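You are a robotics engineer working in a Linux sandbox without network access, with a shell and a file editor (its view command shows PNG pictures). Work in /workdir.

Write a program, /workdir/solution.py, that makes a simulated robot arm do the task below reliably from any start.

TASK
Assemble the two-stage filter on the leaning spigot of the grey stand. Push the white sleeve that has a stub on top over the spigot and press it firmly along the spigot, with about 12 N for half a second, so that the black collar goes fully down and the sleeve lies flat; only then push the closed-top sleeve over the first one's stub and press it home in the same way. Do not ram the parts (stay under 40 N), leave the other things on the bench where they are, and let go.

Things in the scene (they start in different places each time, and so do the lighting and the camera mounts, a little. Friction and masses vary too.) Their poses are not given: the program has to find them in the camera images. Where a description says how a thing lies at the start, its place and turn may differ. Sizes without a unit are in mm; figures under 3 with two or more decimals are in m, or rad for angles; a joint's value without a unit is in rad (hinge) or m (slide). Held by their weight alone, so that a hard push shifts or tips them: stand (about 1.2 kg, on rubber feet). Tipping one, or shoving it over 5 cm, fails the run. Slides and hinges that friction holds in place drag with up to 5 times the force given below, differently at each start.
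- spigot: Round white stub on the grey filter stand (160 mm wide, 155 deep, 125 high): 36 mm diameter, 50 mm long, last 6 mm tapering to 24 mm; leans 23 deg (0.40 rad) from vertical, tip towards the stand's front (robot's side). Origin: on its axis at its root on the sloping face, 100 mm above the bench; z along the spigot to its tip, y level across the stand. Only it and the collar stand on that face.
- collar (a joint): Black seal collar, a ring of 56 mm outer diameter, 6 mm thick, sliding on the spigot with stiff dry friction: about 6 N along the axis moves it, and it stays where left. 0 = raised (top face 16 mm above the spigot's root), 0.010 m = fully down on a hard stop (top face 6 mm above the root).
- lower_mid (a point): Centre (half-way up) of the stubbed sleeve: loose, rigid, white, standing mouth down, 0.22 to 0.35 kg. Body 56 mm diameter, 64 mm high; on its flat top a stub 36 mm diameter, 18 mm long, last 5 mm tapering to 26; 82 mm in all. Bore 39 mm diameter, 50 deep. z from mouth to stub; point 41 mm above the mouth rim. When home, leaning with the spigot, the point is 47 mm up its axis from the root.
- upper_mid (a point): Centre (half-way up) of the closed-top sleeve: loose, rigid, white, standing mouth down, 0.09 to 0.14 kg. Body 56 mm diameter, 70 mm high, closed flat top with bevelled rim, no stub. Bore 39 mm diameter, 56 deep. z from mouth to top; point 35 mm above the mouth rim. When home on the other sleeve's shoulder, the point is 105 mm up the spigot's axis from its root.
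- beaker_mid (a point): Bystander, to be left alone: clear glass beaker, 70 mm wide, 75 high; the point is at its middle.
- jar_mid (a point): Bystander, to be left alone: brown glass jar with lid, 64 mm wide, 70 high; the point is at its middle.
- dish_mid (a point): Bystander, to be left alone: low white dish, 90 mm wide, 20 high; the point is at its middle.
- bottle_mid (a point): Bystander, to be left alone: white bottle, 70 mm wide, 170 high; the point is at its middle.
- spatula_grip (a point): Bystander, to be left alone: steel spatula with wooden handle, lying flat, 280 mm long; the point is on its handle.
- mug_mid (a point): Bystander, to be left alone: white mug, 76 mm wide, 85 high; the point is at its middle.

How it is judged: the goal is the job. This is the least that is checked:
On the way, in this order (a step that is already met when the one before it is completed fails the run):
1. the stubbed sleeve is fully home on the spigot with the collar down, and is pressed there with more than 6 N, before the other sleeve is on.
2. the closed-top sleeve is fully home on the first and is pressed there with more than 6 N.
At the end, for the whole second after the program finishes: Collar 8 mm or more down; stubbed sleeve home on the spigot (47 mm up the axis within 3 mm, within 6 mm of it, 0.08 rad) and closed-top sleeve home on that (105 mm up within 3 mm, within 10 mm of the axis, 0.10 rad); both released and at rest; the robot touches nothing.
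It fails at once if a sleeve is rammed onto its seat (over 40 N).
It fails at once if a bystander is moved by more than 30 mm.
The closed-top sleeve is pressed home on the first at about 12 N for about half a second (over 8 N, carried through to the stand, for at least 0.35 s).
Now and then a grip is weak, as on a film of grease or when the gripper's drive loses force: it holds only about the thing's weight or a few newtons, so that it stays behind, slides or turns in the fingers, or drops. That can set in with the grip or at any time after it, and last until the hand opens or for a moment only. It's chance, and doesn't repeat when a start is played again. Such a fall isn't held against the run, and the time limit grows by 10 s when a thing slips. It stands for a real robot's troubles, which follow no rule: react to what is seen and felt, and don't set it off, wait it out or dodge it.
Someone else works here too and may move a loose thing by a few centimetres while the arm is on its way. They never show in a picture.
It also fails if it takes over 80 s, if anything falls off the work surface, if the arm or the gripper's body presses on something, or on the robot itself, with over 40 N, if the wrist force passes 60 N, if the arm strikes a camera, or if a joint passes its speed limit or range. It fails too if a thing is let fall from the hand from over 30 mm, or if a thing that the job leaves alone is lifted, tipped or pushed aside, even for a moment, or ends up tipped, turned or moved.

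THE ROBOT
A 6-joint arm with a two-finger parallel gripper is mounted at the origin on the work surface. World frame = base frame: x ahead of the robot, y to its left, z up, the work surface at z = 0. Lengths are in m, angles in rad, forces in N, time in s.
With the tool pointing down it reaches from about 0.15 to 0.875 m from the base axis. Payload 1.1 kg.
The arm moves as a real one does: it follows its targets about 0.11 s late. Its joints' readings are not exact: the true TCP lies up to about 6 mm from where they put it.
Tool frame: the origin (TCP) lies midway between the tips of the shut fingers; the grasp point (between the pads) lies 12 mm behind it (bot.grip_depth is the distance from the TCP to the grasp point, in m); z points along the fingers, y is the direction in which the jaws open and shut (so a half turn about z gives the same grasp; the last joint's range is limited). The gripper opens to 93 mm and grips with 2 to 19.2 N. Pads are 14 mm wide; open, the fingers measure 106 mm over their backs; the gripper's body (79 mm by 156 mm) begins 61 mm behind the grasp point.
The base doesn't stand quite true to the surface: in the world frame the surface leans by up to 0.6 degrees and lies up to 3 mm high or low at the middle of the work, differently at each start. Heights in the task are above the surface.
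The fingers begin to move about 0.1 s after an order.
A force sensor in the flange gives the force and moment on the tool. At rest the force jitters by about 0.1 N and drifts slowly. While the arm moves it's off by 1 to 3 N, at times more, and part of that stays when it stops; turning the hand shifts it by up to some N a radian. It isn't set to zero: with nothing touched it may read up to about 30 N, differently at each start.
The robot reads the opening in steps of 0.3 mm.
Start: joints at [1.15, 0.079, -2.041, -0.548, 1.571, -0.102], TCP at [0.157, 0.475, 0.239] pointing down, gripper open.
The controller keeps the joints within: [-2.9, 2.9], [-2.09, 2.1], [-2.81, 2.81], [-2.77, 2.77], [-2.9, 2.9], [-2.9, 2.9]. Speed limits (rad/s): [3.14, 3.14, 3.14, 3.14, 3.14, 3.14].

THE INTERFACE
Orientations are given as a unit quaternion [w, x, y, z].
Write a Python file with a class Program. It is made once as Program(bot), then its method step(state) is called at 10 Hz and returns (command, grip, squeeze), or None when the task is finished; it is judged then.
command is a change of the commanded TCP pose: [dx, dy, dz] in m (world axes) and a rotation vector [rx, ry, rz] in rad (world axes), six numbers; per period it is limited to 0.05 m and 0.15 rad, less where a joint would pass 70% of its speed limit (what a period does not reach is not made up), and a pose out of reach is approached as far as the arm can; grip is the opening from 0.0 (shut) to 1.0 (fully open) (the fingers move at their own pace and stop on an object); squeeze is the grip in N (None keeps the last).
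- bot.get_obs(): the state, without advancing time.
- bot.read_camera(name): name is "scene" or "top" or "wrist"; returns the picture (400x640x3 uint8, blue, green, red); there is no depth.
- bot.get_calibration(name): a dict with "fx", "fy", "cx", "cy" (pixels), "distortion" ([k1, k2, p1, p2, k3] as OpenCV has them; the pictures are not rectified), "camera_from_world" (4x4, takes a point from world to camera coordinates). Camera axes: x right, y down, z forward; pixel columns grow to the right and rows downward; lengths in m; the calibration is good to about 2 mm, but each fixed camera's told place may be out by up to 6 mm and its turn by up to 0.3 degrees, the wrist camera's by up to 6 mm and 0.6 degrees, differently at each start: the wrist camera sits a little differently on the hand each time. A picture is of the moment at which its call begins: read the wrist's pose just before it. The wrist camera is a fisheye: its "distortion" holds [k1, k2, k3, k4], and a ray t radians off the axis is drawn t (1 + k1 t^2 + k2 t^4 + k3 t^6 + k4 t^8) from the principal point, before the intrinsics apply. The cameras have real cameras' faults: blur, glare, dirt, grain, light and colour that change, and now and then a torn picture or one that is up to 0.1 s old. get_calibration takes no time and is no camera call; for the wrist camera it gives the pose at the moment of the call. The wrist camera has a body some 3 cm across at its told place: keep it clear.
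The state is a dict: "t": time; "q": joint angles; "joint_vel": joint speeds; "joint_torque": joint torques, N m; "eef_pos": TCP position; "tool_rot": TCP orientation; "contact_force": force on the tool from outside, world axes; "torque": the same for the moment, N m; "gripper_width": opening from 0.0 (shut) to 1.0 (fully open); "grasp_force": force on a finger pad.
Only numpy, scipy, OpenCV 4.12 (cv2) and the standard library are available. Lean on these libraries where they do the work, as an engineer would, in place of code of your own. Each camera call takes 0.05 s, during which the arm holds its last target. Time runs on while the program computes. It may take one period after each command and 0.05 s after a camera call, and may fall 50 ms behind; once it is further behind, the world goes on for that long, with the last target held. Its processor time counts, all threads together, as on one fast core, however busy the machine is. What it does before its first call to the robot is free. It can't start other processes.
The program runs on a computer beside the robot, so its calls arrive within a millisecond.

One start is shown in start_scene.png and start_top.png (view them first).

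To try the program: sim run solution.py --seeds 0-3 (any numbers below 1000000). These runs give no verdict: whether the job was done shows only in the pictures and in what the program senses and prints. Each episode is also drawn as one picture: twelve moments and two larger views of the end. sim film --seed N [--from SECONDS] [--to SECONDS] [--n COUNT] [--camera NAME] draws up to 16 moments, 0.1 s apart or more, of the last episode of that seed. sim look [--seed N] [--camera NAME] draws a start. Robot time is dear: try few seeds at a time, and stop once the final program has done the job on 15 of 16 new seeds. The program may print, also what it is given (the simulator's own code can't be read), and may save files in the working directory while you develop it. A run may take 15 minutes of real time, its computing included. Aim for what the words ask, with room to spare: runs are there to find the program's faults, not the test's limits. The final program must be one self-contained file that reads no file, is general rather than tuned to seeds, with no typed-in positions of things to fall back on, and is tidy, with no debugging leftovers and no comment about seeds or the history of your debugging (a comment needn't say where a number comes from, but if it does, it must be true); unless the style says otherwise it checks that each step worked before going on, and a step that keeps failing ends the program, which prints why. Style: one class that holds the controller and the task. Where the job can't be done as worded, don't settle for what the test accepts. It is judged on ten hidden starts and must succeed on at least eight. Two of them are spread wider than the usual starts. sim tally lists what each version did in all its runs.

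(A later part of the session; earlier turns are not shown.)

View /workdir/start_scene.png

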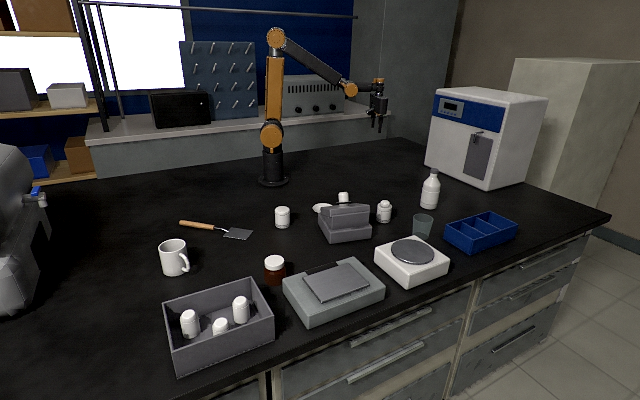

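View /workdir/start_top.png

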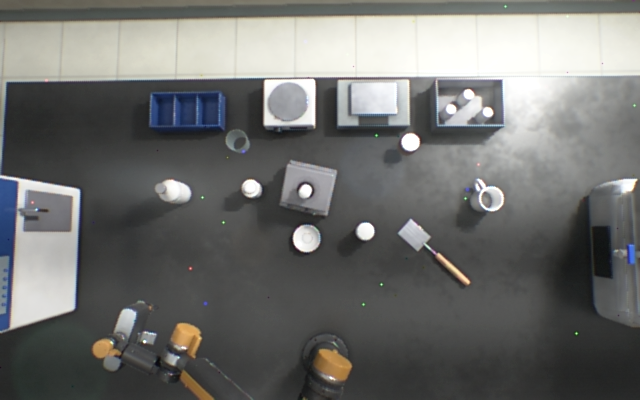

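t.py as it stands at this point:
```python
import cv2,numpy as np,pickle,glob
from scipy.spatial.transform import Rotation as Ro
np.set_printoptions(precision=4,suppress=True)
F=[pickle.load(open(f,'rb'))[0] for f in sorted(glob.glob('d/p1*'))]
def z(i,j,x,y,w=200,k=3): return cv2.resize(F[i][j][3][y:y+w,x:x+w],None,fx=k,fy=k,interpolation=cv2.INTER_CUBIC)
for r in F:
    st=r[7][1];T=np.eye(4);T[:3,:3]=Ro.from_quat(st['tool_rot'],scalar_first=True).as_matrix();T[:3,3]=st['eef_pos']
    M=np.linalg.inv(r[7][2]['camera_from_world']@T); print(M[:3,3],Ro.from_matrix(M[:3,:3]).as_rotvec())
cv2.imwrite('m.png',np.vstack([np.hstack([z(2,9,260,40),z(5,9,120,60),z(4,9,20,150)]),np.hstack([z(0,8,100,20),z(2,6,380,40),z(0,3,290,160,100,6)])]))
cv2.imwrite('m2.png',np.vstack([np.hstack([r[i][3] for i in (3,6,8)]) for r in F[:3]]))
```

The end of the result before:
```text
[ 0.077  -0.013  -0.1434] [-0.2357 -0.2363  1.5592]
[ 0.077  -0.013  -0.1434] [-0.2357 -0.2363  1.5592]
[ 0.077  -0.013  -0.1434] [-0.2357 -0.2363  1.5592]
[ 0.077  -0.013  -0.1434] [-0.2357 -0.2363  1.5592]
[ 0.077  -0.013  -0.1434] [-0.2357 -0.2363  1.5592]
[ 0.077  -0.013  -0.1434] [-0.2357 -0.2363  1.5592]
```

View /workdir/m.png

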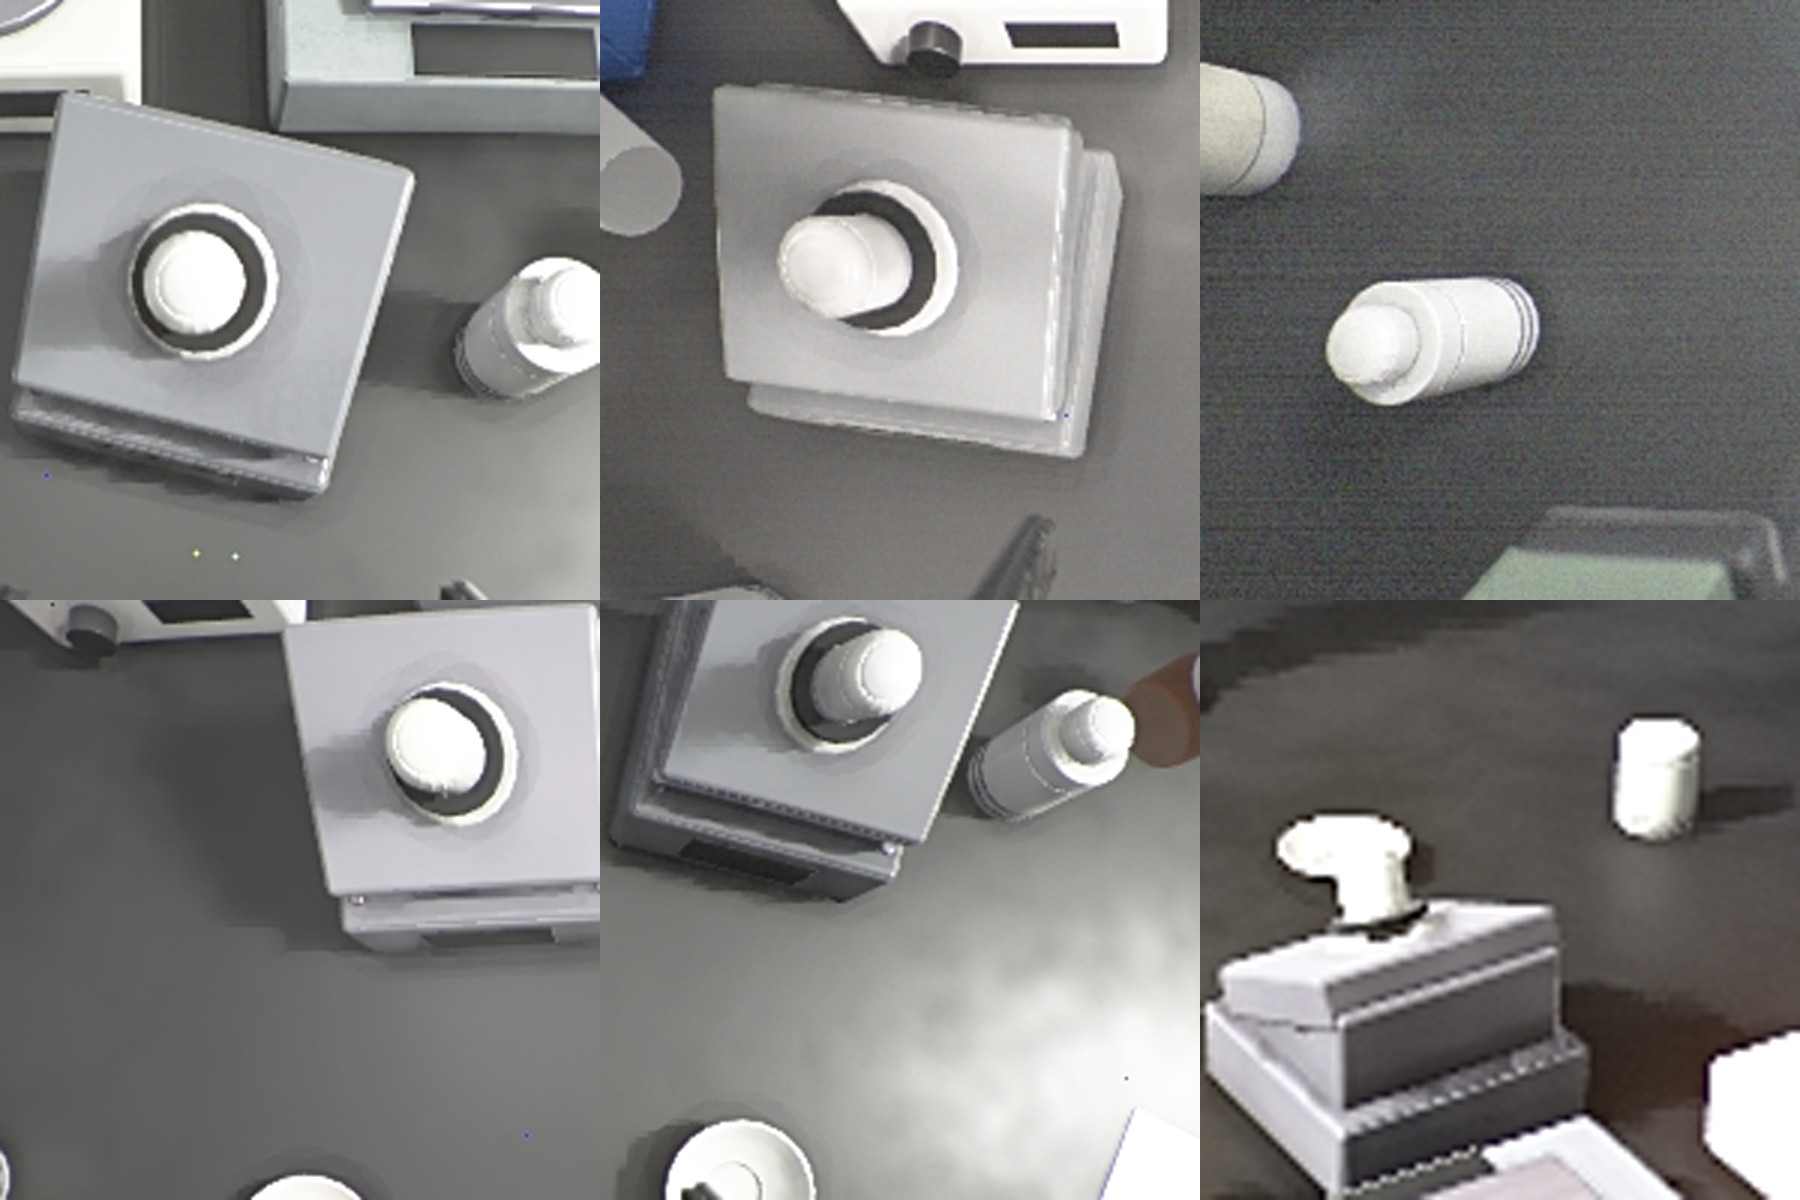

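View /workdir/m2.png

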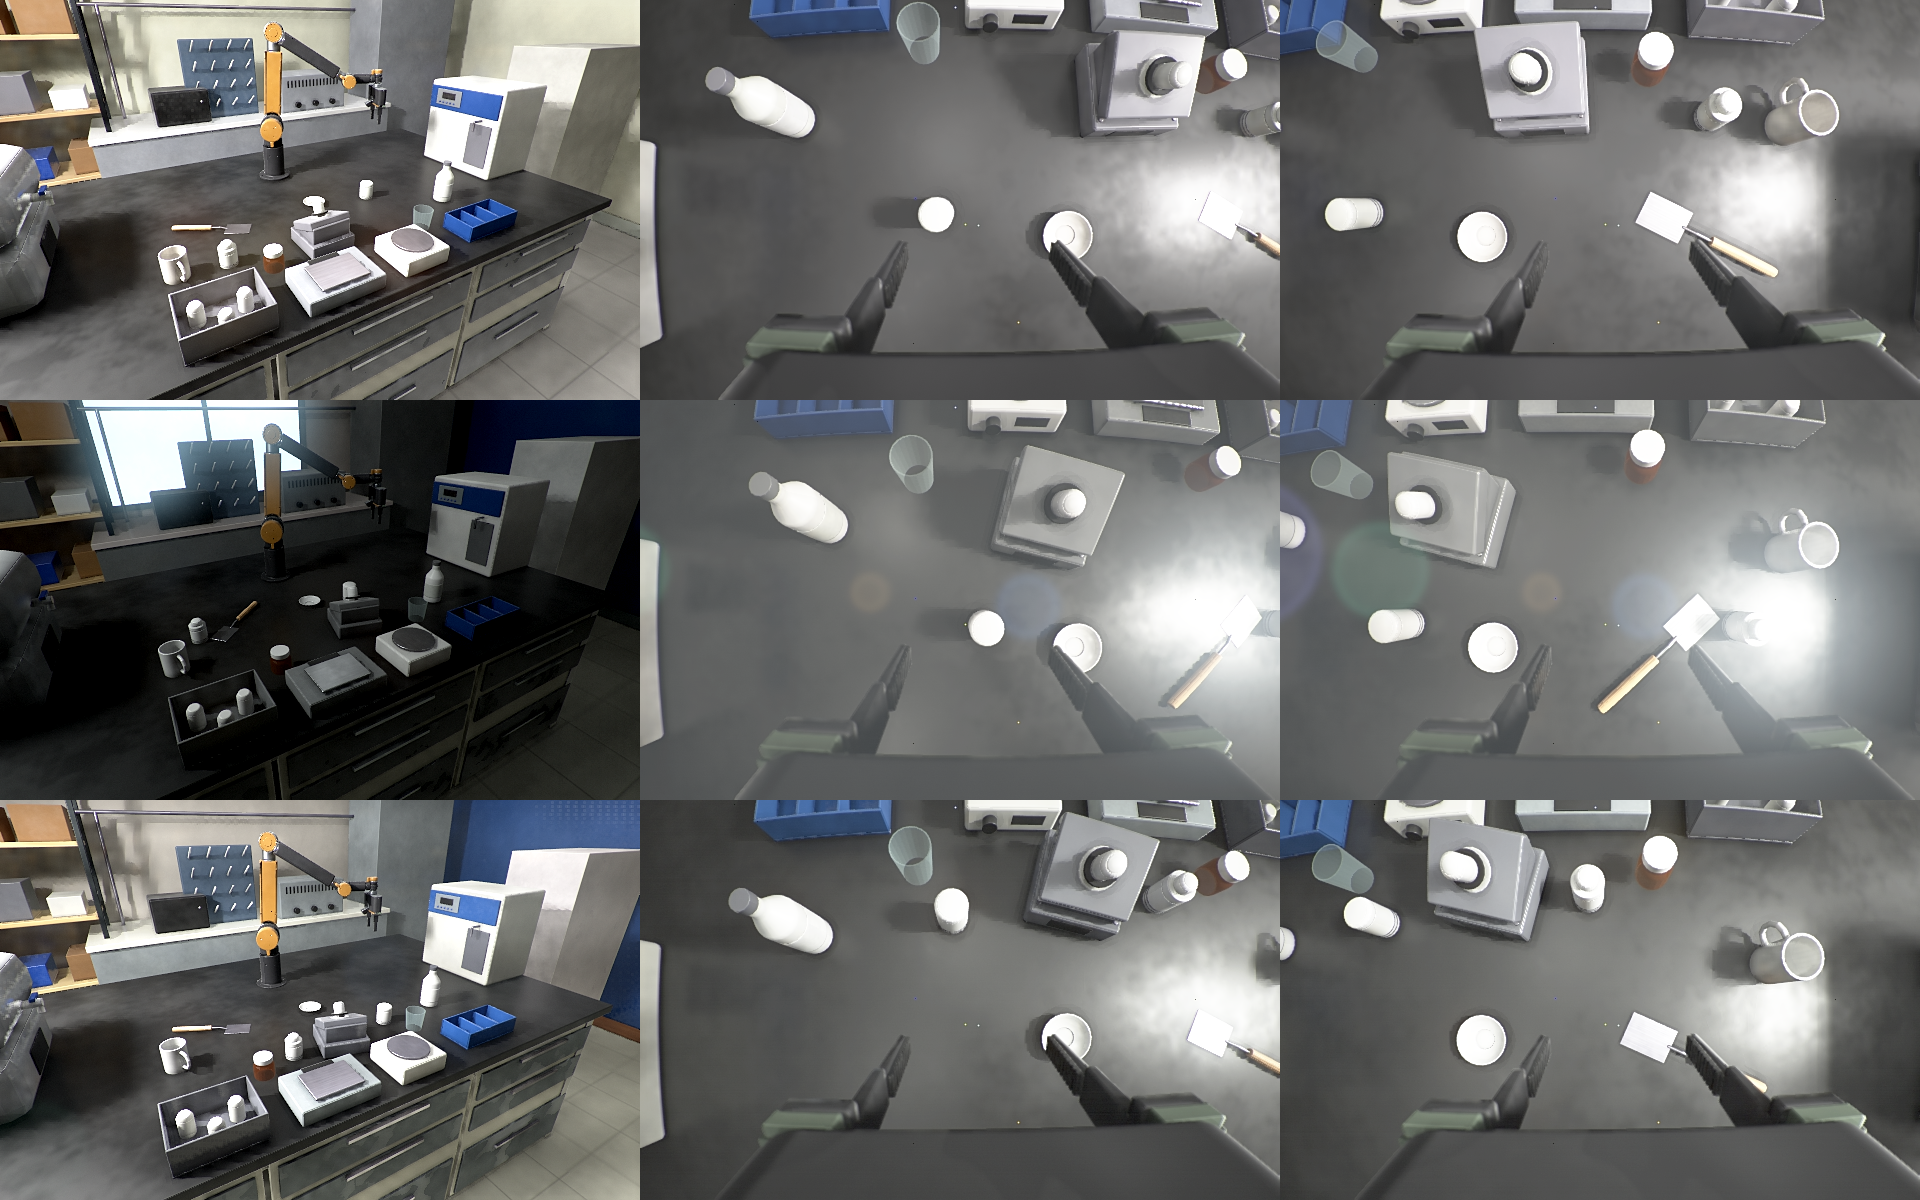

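```bash
cd /workdir; cat > vis.py <<'E'
from types import SimpleNamespace as Record

import cv2
import numpy as np
from scipy.ndimage import map_coordinates, maximum_filter
from scipy.optimize import least_squares
from scipy.spatial.transform import Rotation

cv2.setNumThreads(1)

LEAN = 0.40
ROOT_HEIGHT = 0.100

# Outlines of the round things: (radius, height) in m, from the bottom up.
PROFILES = {name: np.array(points) / 1000 for name, points in {
    "lower": [(28, 0), (28, 64), (18, 64), (18, 77), (13, 82)],
    "upper": [(28, 0), (28, 66), (24, 70)],
    "stand": [(28, 10), (28, 16), (18, 16), (18, 44), (12, 50)],
    "jar": [(32, 0), (32, 70)],
    "beaker": [(35, 0), (35, 75)],
    "mug": [(38, 0), (38, 85)],
    "bottle": [(35, 0), (35, 115), (15, 145), (15, 170)],
}.items()}
PLATE = np.array([(-.065, -.07, 0), (.065, -.07, 0), (.065, .07, 0), (-.065, .07, 0)])


def pose(position=(0, 0, 0), rotation=None):
    T = np.eye(4)
    T[:3, 3] = position
    if rotation is not None:
        T[:3, :3] = rotation.as_matrix()
    return T


def nudge(six):
    return pose(six[:3], Rotation.from_rotvec(six[3:6]))


def apply(T, points):
    return points @ T[:3, :3].T + T[:3, 3]


def stand_pose(x, y, yaw):
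    return pose((x, y, ROOT_HEIGHT), Rotation.from_euler("ZY", [yaw, -LEAN]))


def tool_pose(state):
    return pose(state["eef_pos"], Rotation.from_quat(state["tool_rot"], scalar_first=True))


def pixels(K, points):
    return points[..., :2] / np.maximum(points[..., 2:], 1e-3) * K[0, 0] + K[:2, 2]

_maps = {}
def rectifier(name, cal):
    K = np.array([[cal["fx"], 0, cal["cx"]], [0, cal["fy"], cal["cy"]], [0, 0, 1]])
    size = (760, 440) if name == "wrist" else (640, 400)
    ideal = np.array([[cal["fx"], 0, size[0] / 2], [0, cal["fx"], size[1] / 2], [0, 0, 1]])
    lens = cv2.fisheye if name == "wrist" else cv2
    maps = lens.initUndistortRectifyMap(K, np.array(cal["distortion"], float), np.eye(3), ideal, size, cv2.CV_32FC1)
    inside = (maps[0] > 4) & (maps[0] < 635) & (maps[1] > 4) & (maps[1] < 395)
    inside[[0, -1]] = inside[:, [0, -1]] = False
    return ideal, maps, inside.astype(np.uint8)


def hand_blocks(gap):
    """Corner points, in the tool frame, of convex blocks that cover the gripper."""
    def slab(x, y0, y1, z):
        return [(a, b, z) for a in (-x, x) for b in (y0, y1)]
    h = gap / 2
    finger = np.array(slab(.008, h - .002, h + .008, .002) + slab(.017, h - .002, h + .018, -.060))
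    carriage = np.array(slab(.030, h - .004, h + .042, -.062) + slab(.030, h - .004, h + .042, -.085))
    body = np.array(slab(.040, -.085, .085, -.078) + slab(.040, -.085, .085, -.120))
    return [finger, finger * (1, -1, 1), carriage, carriage * (1, -1, 1), body]


def make_view(name, image, cal, state, mount=np.eye(4)):
    if name not in _maps: _maps[name] = rectifier(name, cal)
    K, maps, inside = _maps[name]
    colour = cv2.remap(image, *maps, cv2.INTER_LINEAR, borderMode=cv2.BORDER_REPLICATE)
    view = Record(name=name, K=K, colour=colour, T=mount @ np.array(cal["camera_from_world"]), valid=inside.copy(), tool=tool_pose(state), fields={})
    if name == "wrist":
        for block in hand_blocks(state["gripper_width"] * .093):
            corners = pixels(K, apply(view.T @ view.tool, block)).astype(np.int32)
            cv2.fillConvexPoly(view.valid, cv2.convexHull(corners), 0)
    grey = cv2.GaussianBlur(colour.astype(np.float32).mean(2), (0, 0), .8)
    view.grey = grey
    view.gx = cv2.Sobel(grey, cv2.CV_32F, 1, 0, scale=1 / 8)
    view.gy = cv2.Sobel(grey, cv2.CV_32F, 0, 1, scale=1 / 8)
    view.noise = 1.0 + 2 * float(np.median(np.hypot(view.gx[::4, ::4], view.gy[::4, ::4])))
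    return view


def edge_field(view, blur):
    """Edge direction as a doubled angle, so that light-on-dark and dark-on-light count alike."""
    if blur not in view.fields:
        gx, gy = view.gx, view.gy
        scale = view.valid / (gx * gx + gy * gy + view.noise ** 2)
        field = np.dstack([(gx * gx - gy * gy) * scale, 2 * gx * gy * scale])
        view.fields[blur] = cv2.GaussianBlur(field, (0, 0), blur) if blur else field
    return view.fields[blur]


def contour(kind, eye, step=.004):
    """Edge points and their tangents in the thing's own frame, as seen from `eye`."""
    profile = PROFILES[kind]
    reach, bearing = np.hypot(*eye[:2]), np.arctan2(eye[1], eye[0])
    def ring(r, z, a):
        return np.stack([r * np.cos(a), r * np.sin(a), z + 0 * a], -1)
    def facing(i, a):
        if i < 0:
            return np.full(len(a), eye[2] < profile[0, 1])
        if i == len(profile) - 1:
            return np.full(len(a), eye[2] > profile[-1, 1])
        (r, z), (dr, dz) = profile[i], profile[i + 1] - profile[i]
        return dz * (reach * np.cos(a - bearing) - r) - dr * (eye[2] - z) > 0
    points, tangents = [], []
    for i, (r, z) in enumerate(profile):
        a = np.linspace(0, 2 * np.pi, int(2 * np.pi * r / step), endpoint=False)
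        below, above = facing(i - 1, a), facing(i, a)
        keep = below != above
        if kind == "stand" and i == 2:
            keep = below & above
        points.append(ring(r, z, a[keep]))
        tangents.append(ring(1, 0, a[keep] + np.pi / 2))
    for (r0, z0), (r1, z1) in zip(profile, profile[1:]):
        if z1 > z0:
            c = (r0 + (r1 - r0) * (eye[2] - z0) / (z1 - z0)) / max(reach, 1e-6)
            if abs(c) < 1:
                for a in bearing + np.arccos(c) * np.array([-1, 1]):
                    p, q = ring(r0, z0, a), ring(r1, z1, a)
                    # side lines are spaced by their length in the picture
                    seen = np.linalg.norm(np.cross(q - p, (eye - p) / np.linalg.norm(eye - p)))
                    n = int(round(seen / step))
                    points.append(p + np.outer((np.arange(n) + .5) / max(n, 1), q - p))
                    tangents.append(np.tile((q - p) / np.linalg.norm(q - p), (n, 1)))
    if kind == "stand":
        for p, q in zip(PLATE, np.roll(PLATE, 1, 0)):
            u = np.linspace(.08, .92, int(.08 / step))
            points.append(p + np.outer(u, q - p))
            tangents.append(np.tile((q - p) / np.linalg.norm(q - p), (len(u), 1)))
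    points, tangents = np.vstack(points), np.vstack(tangents)
    rays = eye - points
    rays /= np.linalg.norm(rays, axis=1, keepdims=True)
    path = points[:, None] + rays[:, None] * np.arange(.002, .1, .003)[:, None]
    wall = np.interp(path[..., 2], profile[:, 1], profile[:, 0], left=0, right=0)
    hidden = (np.hypot(path[..., 0], path[..., 1]) < wall - .0003).any(1)
    return points[~hidden], tangents[~hidden]


def project(K, points, tangents):
    """Pixels and unit picture normals of edge points given in camera axes."""
    along = tangents[..., :2] * points[..., 2:] - points[..., :2] * tangents[..., 2:]
    along /= np.sqrt(along[..., :1] ** 2 + along[..., 1:] ** 2) + 1e-9
    return pixels(K, points), along[..., ::-1] * np.array([1, -1], along.dtype)


def sample(image, uv):
    return cv2.remap(image, np.ascontiguousarray(uv, np.float32), None, cv2.INTER_LINEAR)


def match(view, points, tangents, poses, blur):
    """For each pose: summed edge agreement, and the share of the contour that is in sight."""
    T = (view.T @ poses).astype(np.float32)
    R = T[:, :3, :3].transpose(0, 2, 1)
    uv, n = project(view.K.astype(np.float32), points.astype(np.float32) @ R + T[:, None, :3, 3], tangents.astype(np.float32) @ R)
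    field = sample(edge_field(view, blur), uv)
    agreement = field[..., 0] * (n[..., 0] ** 2 - n[..., 1] ** 2) + field[..., 1] * 2 * n[..., 0] * n[..., 1]
    return agreement.mean(1), sample(view.valid, uv).mean(1)


def eye_in(view, T):
    return np.linalg.inv(view.T @ T)[:3, 3]


def find_edges(view, kind, T, reach):
    """Pair the contour with the picture's edges within `reach` pixels."""
    points, tangents = contour(kind, eye_in(view, T), .003)
    C = view.T @ T
    uv, n = project(view.K, apply(C, points), tangents @ C[:3, :3].T)
    offsets = np.arange(-reach - .5, reach + .6, .5)
    line = uv[:, None] + offsets[:, None] * n[:, None]
    gx, gy = sample(view.gx, line), sample(view.gy, line)
    across = np.abs(gx * n[:, :1] + gy * n[:, 1:])
    peak = (across[:, 1:-1] >= across[:, :-2]) & (across[:, 1:-1] > across[:, 2:])
    good = peak & (across > .85 * np.hypot(gx, gy))[:, 1:-1] & (across[:, 1:-1] > .8 * view.noise)
    merit = good * np.sqrt(across[:, 1:-1]) * np.exp(-(offsets[1:-1] / reach) ** 2)
    rows, best = np.arange(len(uv)), merit.argmax(1) + 1
    a, b, c = across[rows, best - 1], across[rows, best], across[rows, best + 1]
    offset = offsets[best] + .25 * (c - a) / np.maximum(2 * b - a - c, 1e-6)
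    in_sight = sample(view.valid, line).mean(1) > .8
    keep = in_sight & (merit.max(1) > 0)
    return Record(points=points[keep], uv=(uv + offset[:, None] * n)[keep], normals=n[keep], offset=offset[keep], seen=in_sight.sum(), total=len(uv),
                  weight=(b / np.hypot(b, 2 * view.noise))[keep])


def fit(kind, views, guess, sigma, reaches=(5, 3, 2), mount_sigma=None, prior=None):
    """Fit a pose to the edges. sigma: spread of the six pose terms in the thing's frame."""
    sigma = np.r_[sigma, np.zeros(6) if mount_sigma is None else mount_sigma]
    free = sigma > 0
    def unpack(x):
        full = np.zeros(12)
        full[free] = x * sigma[free]
        return guess @ nudge(full[:6]), nudge(full[6:])
    def residuals(x):
        T, mount = unpack(x)
        return np.concatenate([.5 * x] + [
            e.weight * ((pixels(v.K, apply(mount @ v.T @ T, e.points)) - e.uv) * e.normals).sum(1) for v, e in zip(views, edges)])
    def pair(x, reach):
        T, mount = unpack(x)
        return [find_edges(v, kind, np.linalg.inv(v.T) @ mount @ v.T @ T, reach) for v in views]
    x = np.zeros(free.sum())
    for reach in reaches:
        edges = pair(x, reach)
        x = least_squares(residuals, x, loss="soft_l1" if reach > 3 else "cauchy", f_scale=.7, max_nfev=6).x
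    edges = pair(x, 2)
    T, mount = unpack(x)
    seen = sum(e.seen for e in edges)
    return Record(pose=T, mount=mount, quality=sum((e.weight * (np.abs(e.offset) < 1.2)).sum() for e in edges) / max(seen, 1),
                  seen=seen / sum(e.total for e in edges), edges=edges)
E
cat > dbg.py <<'E'
import pickle,glob,time,cv2,numpy as np
np.set_printoptions(precision=4,suppress=True,linewidth=160)
def draw(V,v,kind,T,k=3,w=200,mount=np.eye(4),img=None):
    p,t=V.contour(kind,V.eye_in(v,T),.003); uv=V.pixels(v.K,V.apply(mount@v.T@T,p))
    c=uv.mean(0); M=np.array([[k,0,k*(w/2-c[0])],[0,k,k*(w/2-c[1])]])
    im=v.colour.copy(); im[v.valid==0]=im[v.valid==0]*.7+(60,0,0)
    im=cv2.warpAffine(im,M,(int(w*k),int(w*k)),flags=cv2.INTER_CUBIC)
    for q in uv@M[:,:2].T+M[:,2]: cv2.circle(im,tuple(np.round(q).astype(int)),1,(0,0,255),-1)
    return im
def tile(L,n):
    L=list(L)
    while len(L)%n: L.append(L[0]*0)
    return np.vstack([np.hstack(L[i:i+n]) for i in range(0,len(L),n)])
E
cat > t.py <<'E'
from dbg import *
import vis as V
from vis import *
F=[pickle.load(open(f,'rb'))[0] for f in sorted(glob.glob('d/p1*'))]
out=[];res=[]
for r in F:
    vs=[make_view(n,im,c,o) for n,o,c,im in r]
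    t0=time.time()
    g=np.mgrid[.4:.75:.01,-.3:.3:.01].reshape(2,-1).T
    best=[]
    for yaw in np.arange(-.6,.61,.1):
        T=stand_pose(.55,0,yaw); P=np.tile(T,(len(g),1,1)); P[:,:2,3]=g
        s=0
        for v in (vs[0],vs[7]):
            p,t=contour('stand',np.array([0,0,1.]),.01)
            s=s+match(v,p,t,P,1.5)[0]
        best.append((s.max(),yaw,P[s.argmax()]))
    s,yaw,T=max(best,key=lambda b:b[0]); print(s,yaw,T[:3,3],time.time()-t0)
    f=fit('stand',vs[6:10],T,[.01]*3+[.02,.02,.1],(6,5,3,2),[.003]*3+[.006]*3)
    print(f.quality,f.pose[:3,3],f.mount[:3,3],time.time()-t0)
    out+=[draw(V,v,'stand',f.pose,2.3,170,f.mount) for v in vs[6:10]]
    res.append((f.pose,f.mount))
pickle.dump(res,open('res.pk','wb'))
cv2.imwrite('m.png',tile(out[:16],4))
E
python3 t.py
```

View /workdir/m.png

```text
1.0171909 0.09999999999999987 [ 0.62 -0.09  0.1 ] 0.24784111976623535
0.6064958443334254 [ 0.6229 -0.0875  0.0892] [-0.0002 -0.0008 -0.0113] 0.3185999393463135
0.7952963 -0.20000000000000007 [0.57 0.06 0.1 ] 0.2318134307861328
0.7137883976725418 [0.4586 0.0545 0.0534] [ 0.0005 -0.1203 -0.0412] 0.30545473098754883
1.1547266 -0.20000000000000007 [0.63 0.   0.1 ] 0.22121810913085938
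0.5764462614101988 [0.6463 0.001  0.0647] [-0.0003 -0.0014 -0.043 ] 0.2829411029815674
1.0604297 0.2999999999999998 [ 0.53 -0.03  0.1 ] 0.21945905685424805
0.5632775743318024 [ 0.5356 -0.0345  0.1007] [ 0.0003 -0.0017  0.0006] 0.2926344871520996
0.98108006 -0.10000000000000009 [ 0.6  -0.04  0.1 ] 0.2187504768371582
0.6302891443618721 [ 0.5925 -0.0432  0.109 ] [ 0.0002 -0.0014  0.0037] 0.2883491516113281
1.0838728 -0.10000000000000009 [0.61 0.14 0.1 ] 0.2278139591217041
0.6584900542587809 [0.6153 0.1423 0.0914] [-0.0001  0.0001 -0.0054] 0.3077504634857178
```

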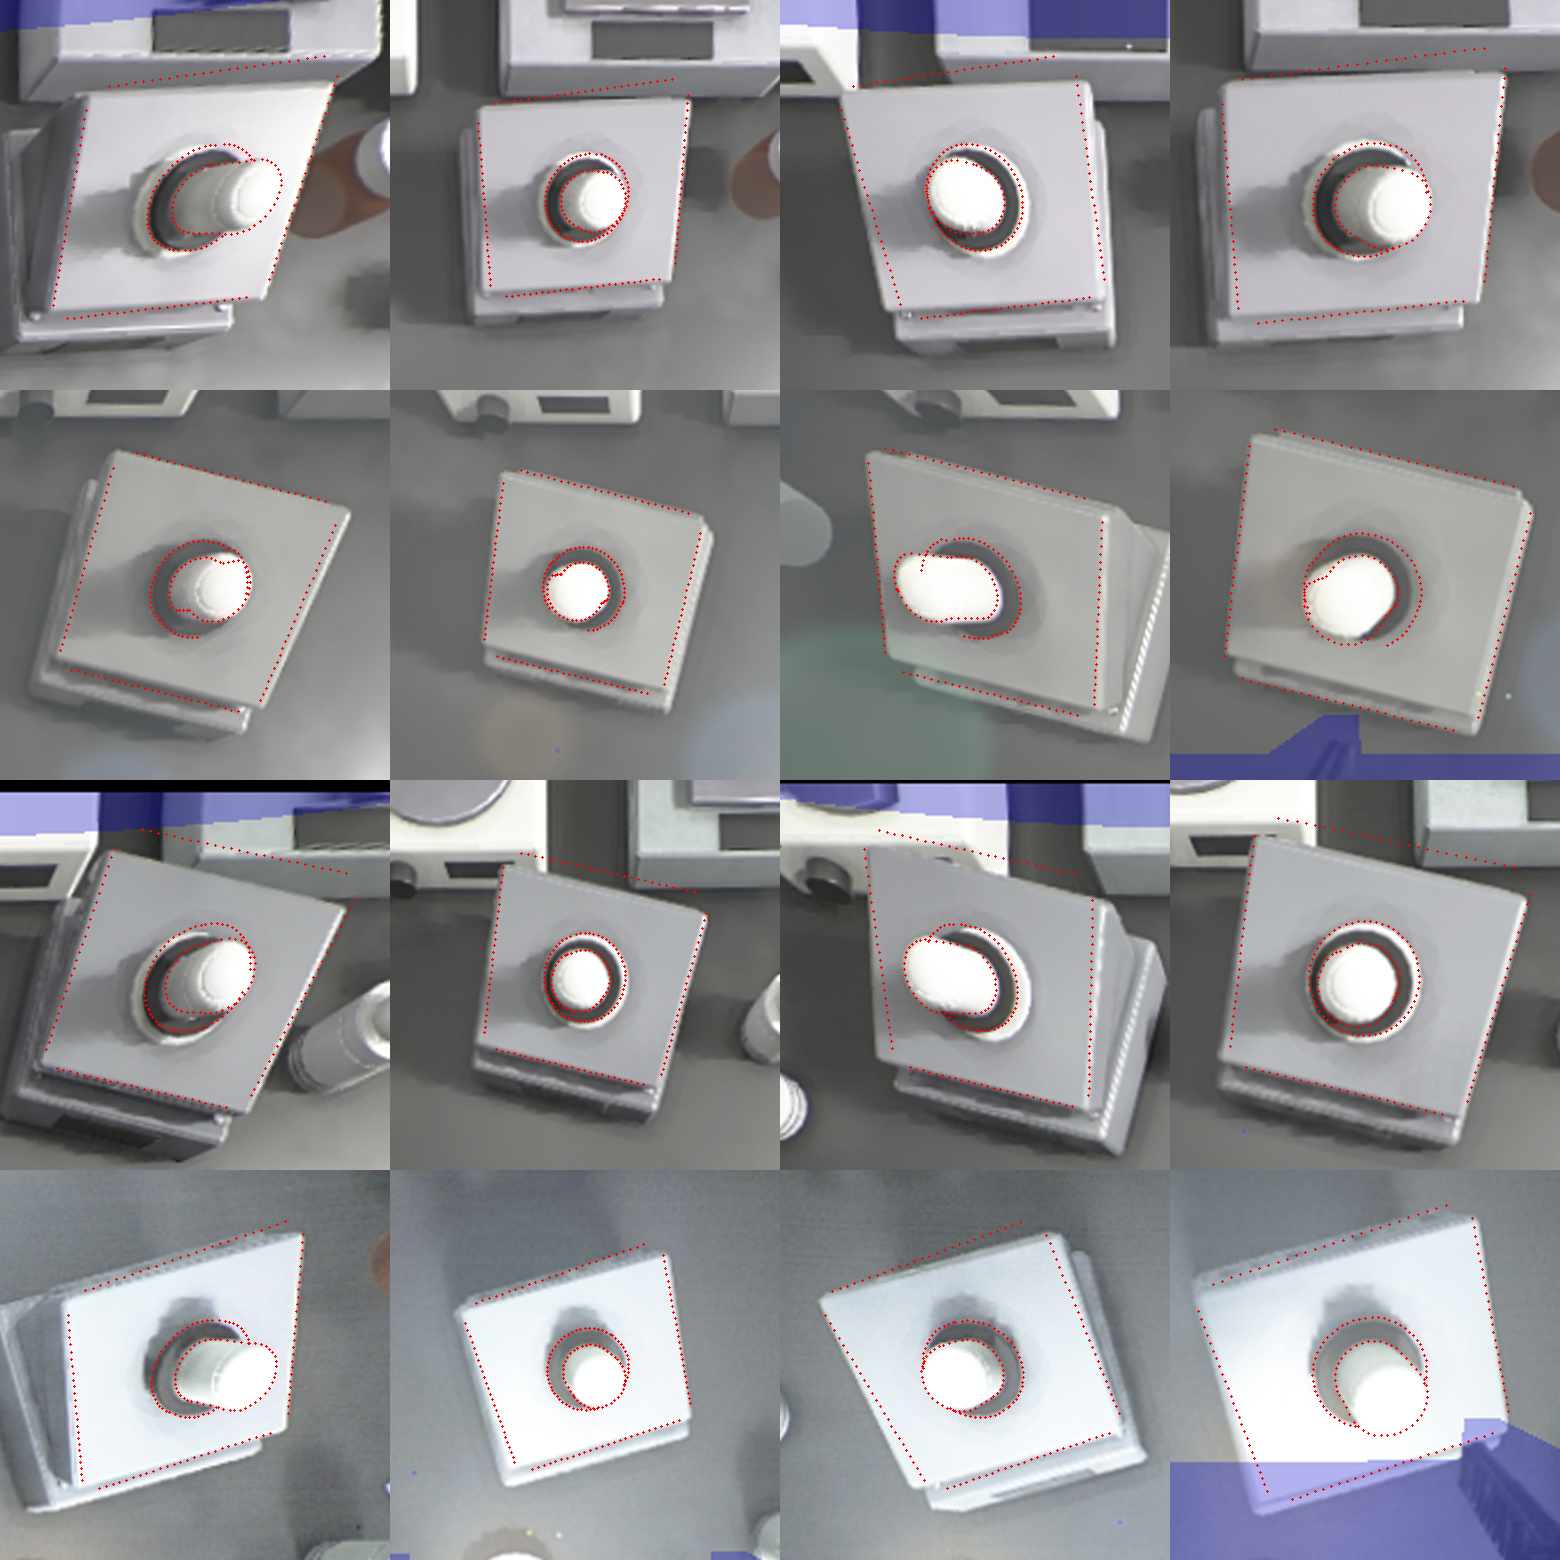

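```bash
cd /workdir; python3 - <<'E'
s=open('vis.py').read()
s=s.replace('''        return np.concatenate([.5 * x] + [
            e.weight * ((pixels(v.K, apply(mount @ v.T @ T, e.points)) - e.uv) * e.normals).sum(1) for v, e in zip(views, edges)])
''','''        miss = np.concatenate([((pixels(v.K, apply(mount @ v.T @ T, e.points)) - e.uv) * e.normals).sum(1) for v, e in zip(views, edges)])
        weight = np.concatenate([e.weight for e in edges])
        return np.r_[1.5 * x, weight * np.sign(miss) * soft * np.sqrt(np.log1p((miss / soft) ** 2))]
''')
s=s.replace('''        x = least_squares(residuals, x, loss="soft_l1" if reach > 3 else "cauchy", f_scale=.7, max_nfev=6).x''','''        soft = .3 * reach
        x = least_squares(residuals, x, max_nfev=6).x''')
s=s.replace("slab(.040, -.085, .085, -.078) + slab(.040, -.085, .085, -.120)","slab(.030, -.085, .085, -.078) + slab(.030, -.085, .085, -.120)").replace("slab(.030, h - .004, h + .042, -.062) + slab(.030, h - .004, h + .042, -.085)","slab(.02, h - .004, h + .042, -.068) + slab(.02, h - .004, h + .042, -.085)")
s=s.replace("PLATE = np.array([(-.065, -.07, 0), (.065, -.07, 0), (.065, .07, 0), (-.065, .07, 0)])","PLATE = np.array([(-.06, -.07, 0), (.06, -.07, 0), (.06, .07, 0), (-.06, .07, 0)])")
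open('vis.py','w').write(s)
s=open('t.py').read()
s=s.replace("out+=[draw(V,v,'stand',f.pose,2.3,170,f.mount) for v in vs[6:10]]","""for v in (vs[6],vs[7],vs[8],vs[9]):
        G=np.mgrid[.1:-.1:-.0005,.1:-.1:-.0005].transpose(1,2,0); G=np.dstack([G,0*G[...,0]])
        im=sample(v.colour,pixels(v.K,apply(f.mount@v.T@f.pose,G)))
        for a in range(0,400,20):
            for b in range(0,400,20): cv2.circle(im,(a,b),1,(0,0,255),-1)
        out.append(im)
    cv2.imwrite('m2.png',tile([draw(V,v,'stand',pose((.5,0,0)),1,760) for v in vs[9:11]],2))""")
open('t.py','w').write(s)
E
python3 t.py
```

View /workdir/m.png

View /workdir/m2.png

```text
1.0146726 0.09999999999999987 [ 0.62 -0.09  0.1 ] 0.25329089164733887
0.8240040477194113 [ 0.6182 -0.0877  0.1044] [-0.0002 -0.0009  0.0018] 0.3304250240325928
0.834235 -0.20000000000000007 [0.57 0.06 0.1 ] 0.23844361305236816
0.7490364728325798 [0.5745 0.0646 0.1001] [-0.0004 -0.0006  0.0023] 0.32855701446533203
1.1338814 -0.30000000000000004 [0.63 0.   0.1 ] 0.23810315132141113
0.8420059668621767 [0.628  0.0006 0.0998] [-0.0001 -0.0011  0.0015] 0.3080165386199951
1.0506855 0.2999999999999998 [ 0.53 -0.03  0.1 ] 0.2328193187713623
0.6315065197302463 [ 0.5322 -0.0365  0.0994] [0.0006 0.0002 0.001 ] 0.30698275566101074
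1.0337927 -0.10000000000000009 [ 0.6  -0.04  0.1 ] 0.22432971000671387
0.6647654268151679 [ 0.5965 -0.043   0.1064] [ 0.0003 -0.0005  0.0004] 0.2928469181060791
1.2081711 -0.10000000000000009 [0.61 0.14 0.1 ] 0.23818325996398926
0.779517444000223 [0.6118 0.1426 0.0981] [-0.0002  0.      0.0011] 0.3158693313598633
```

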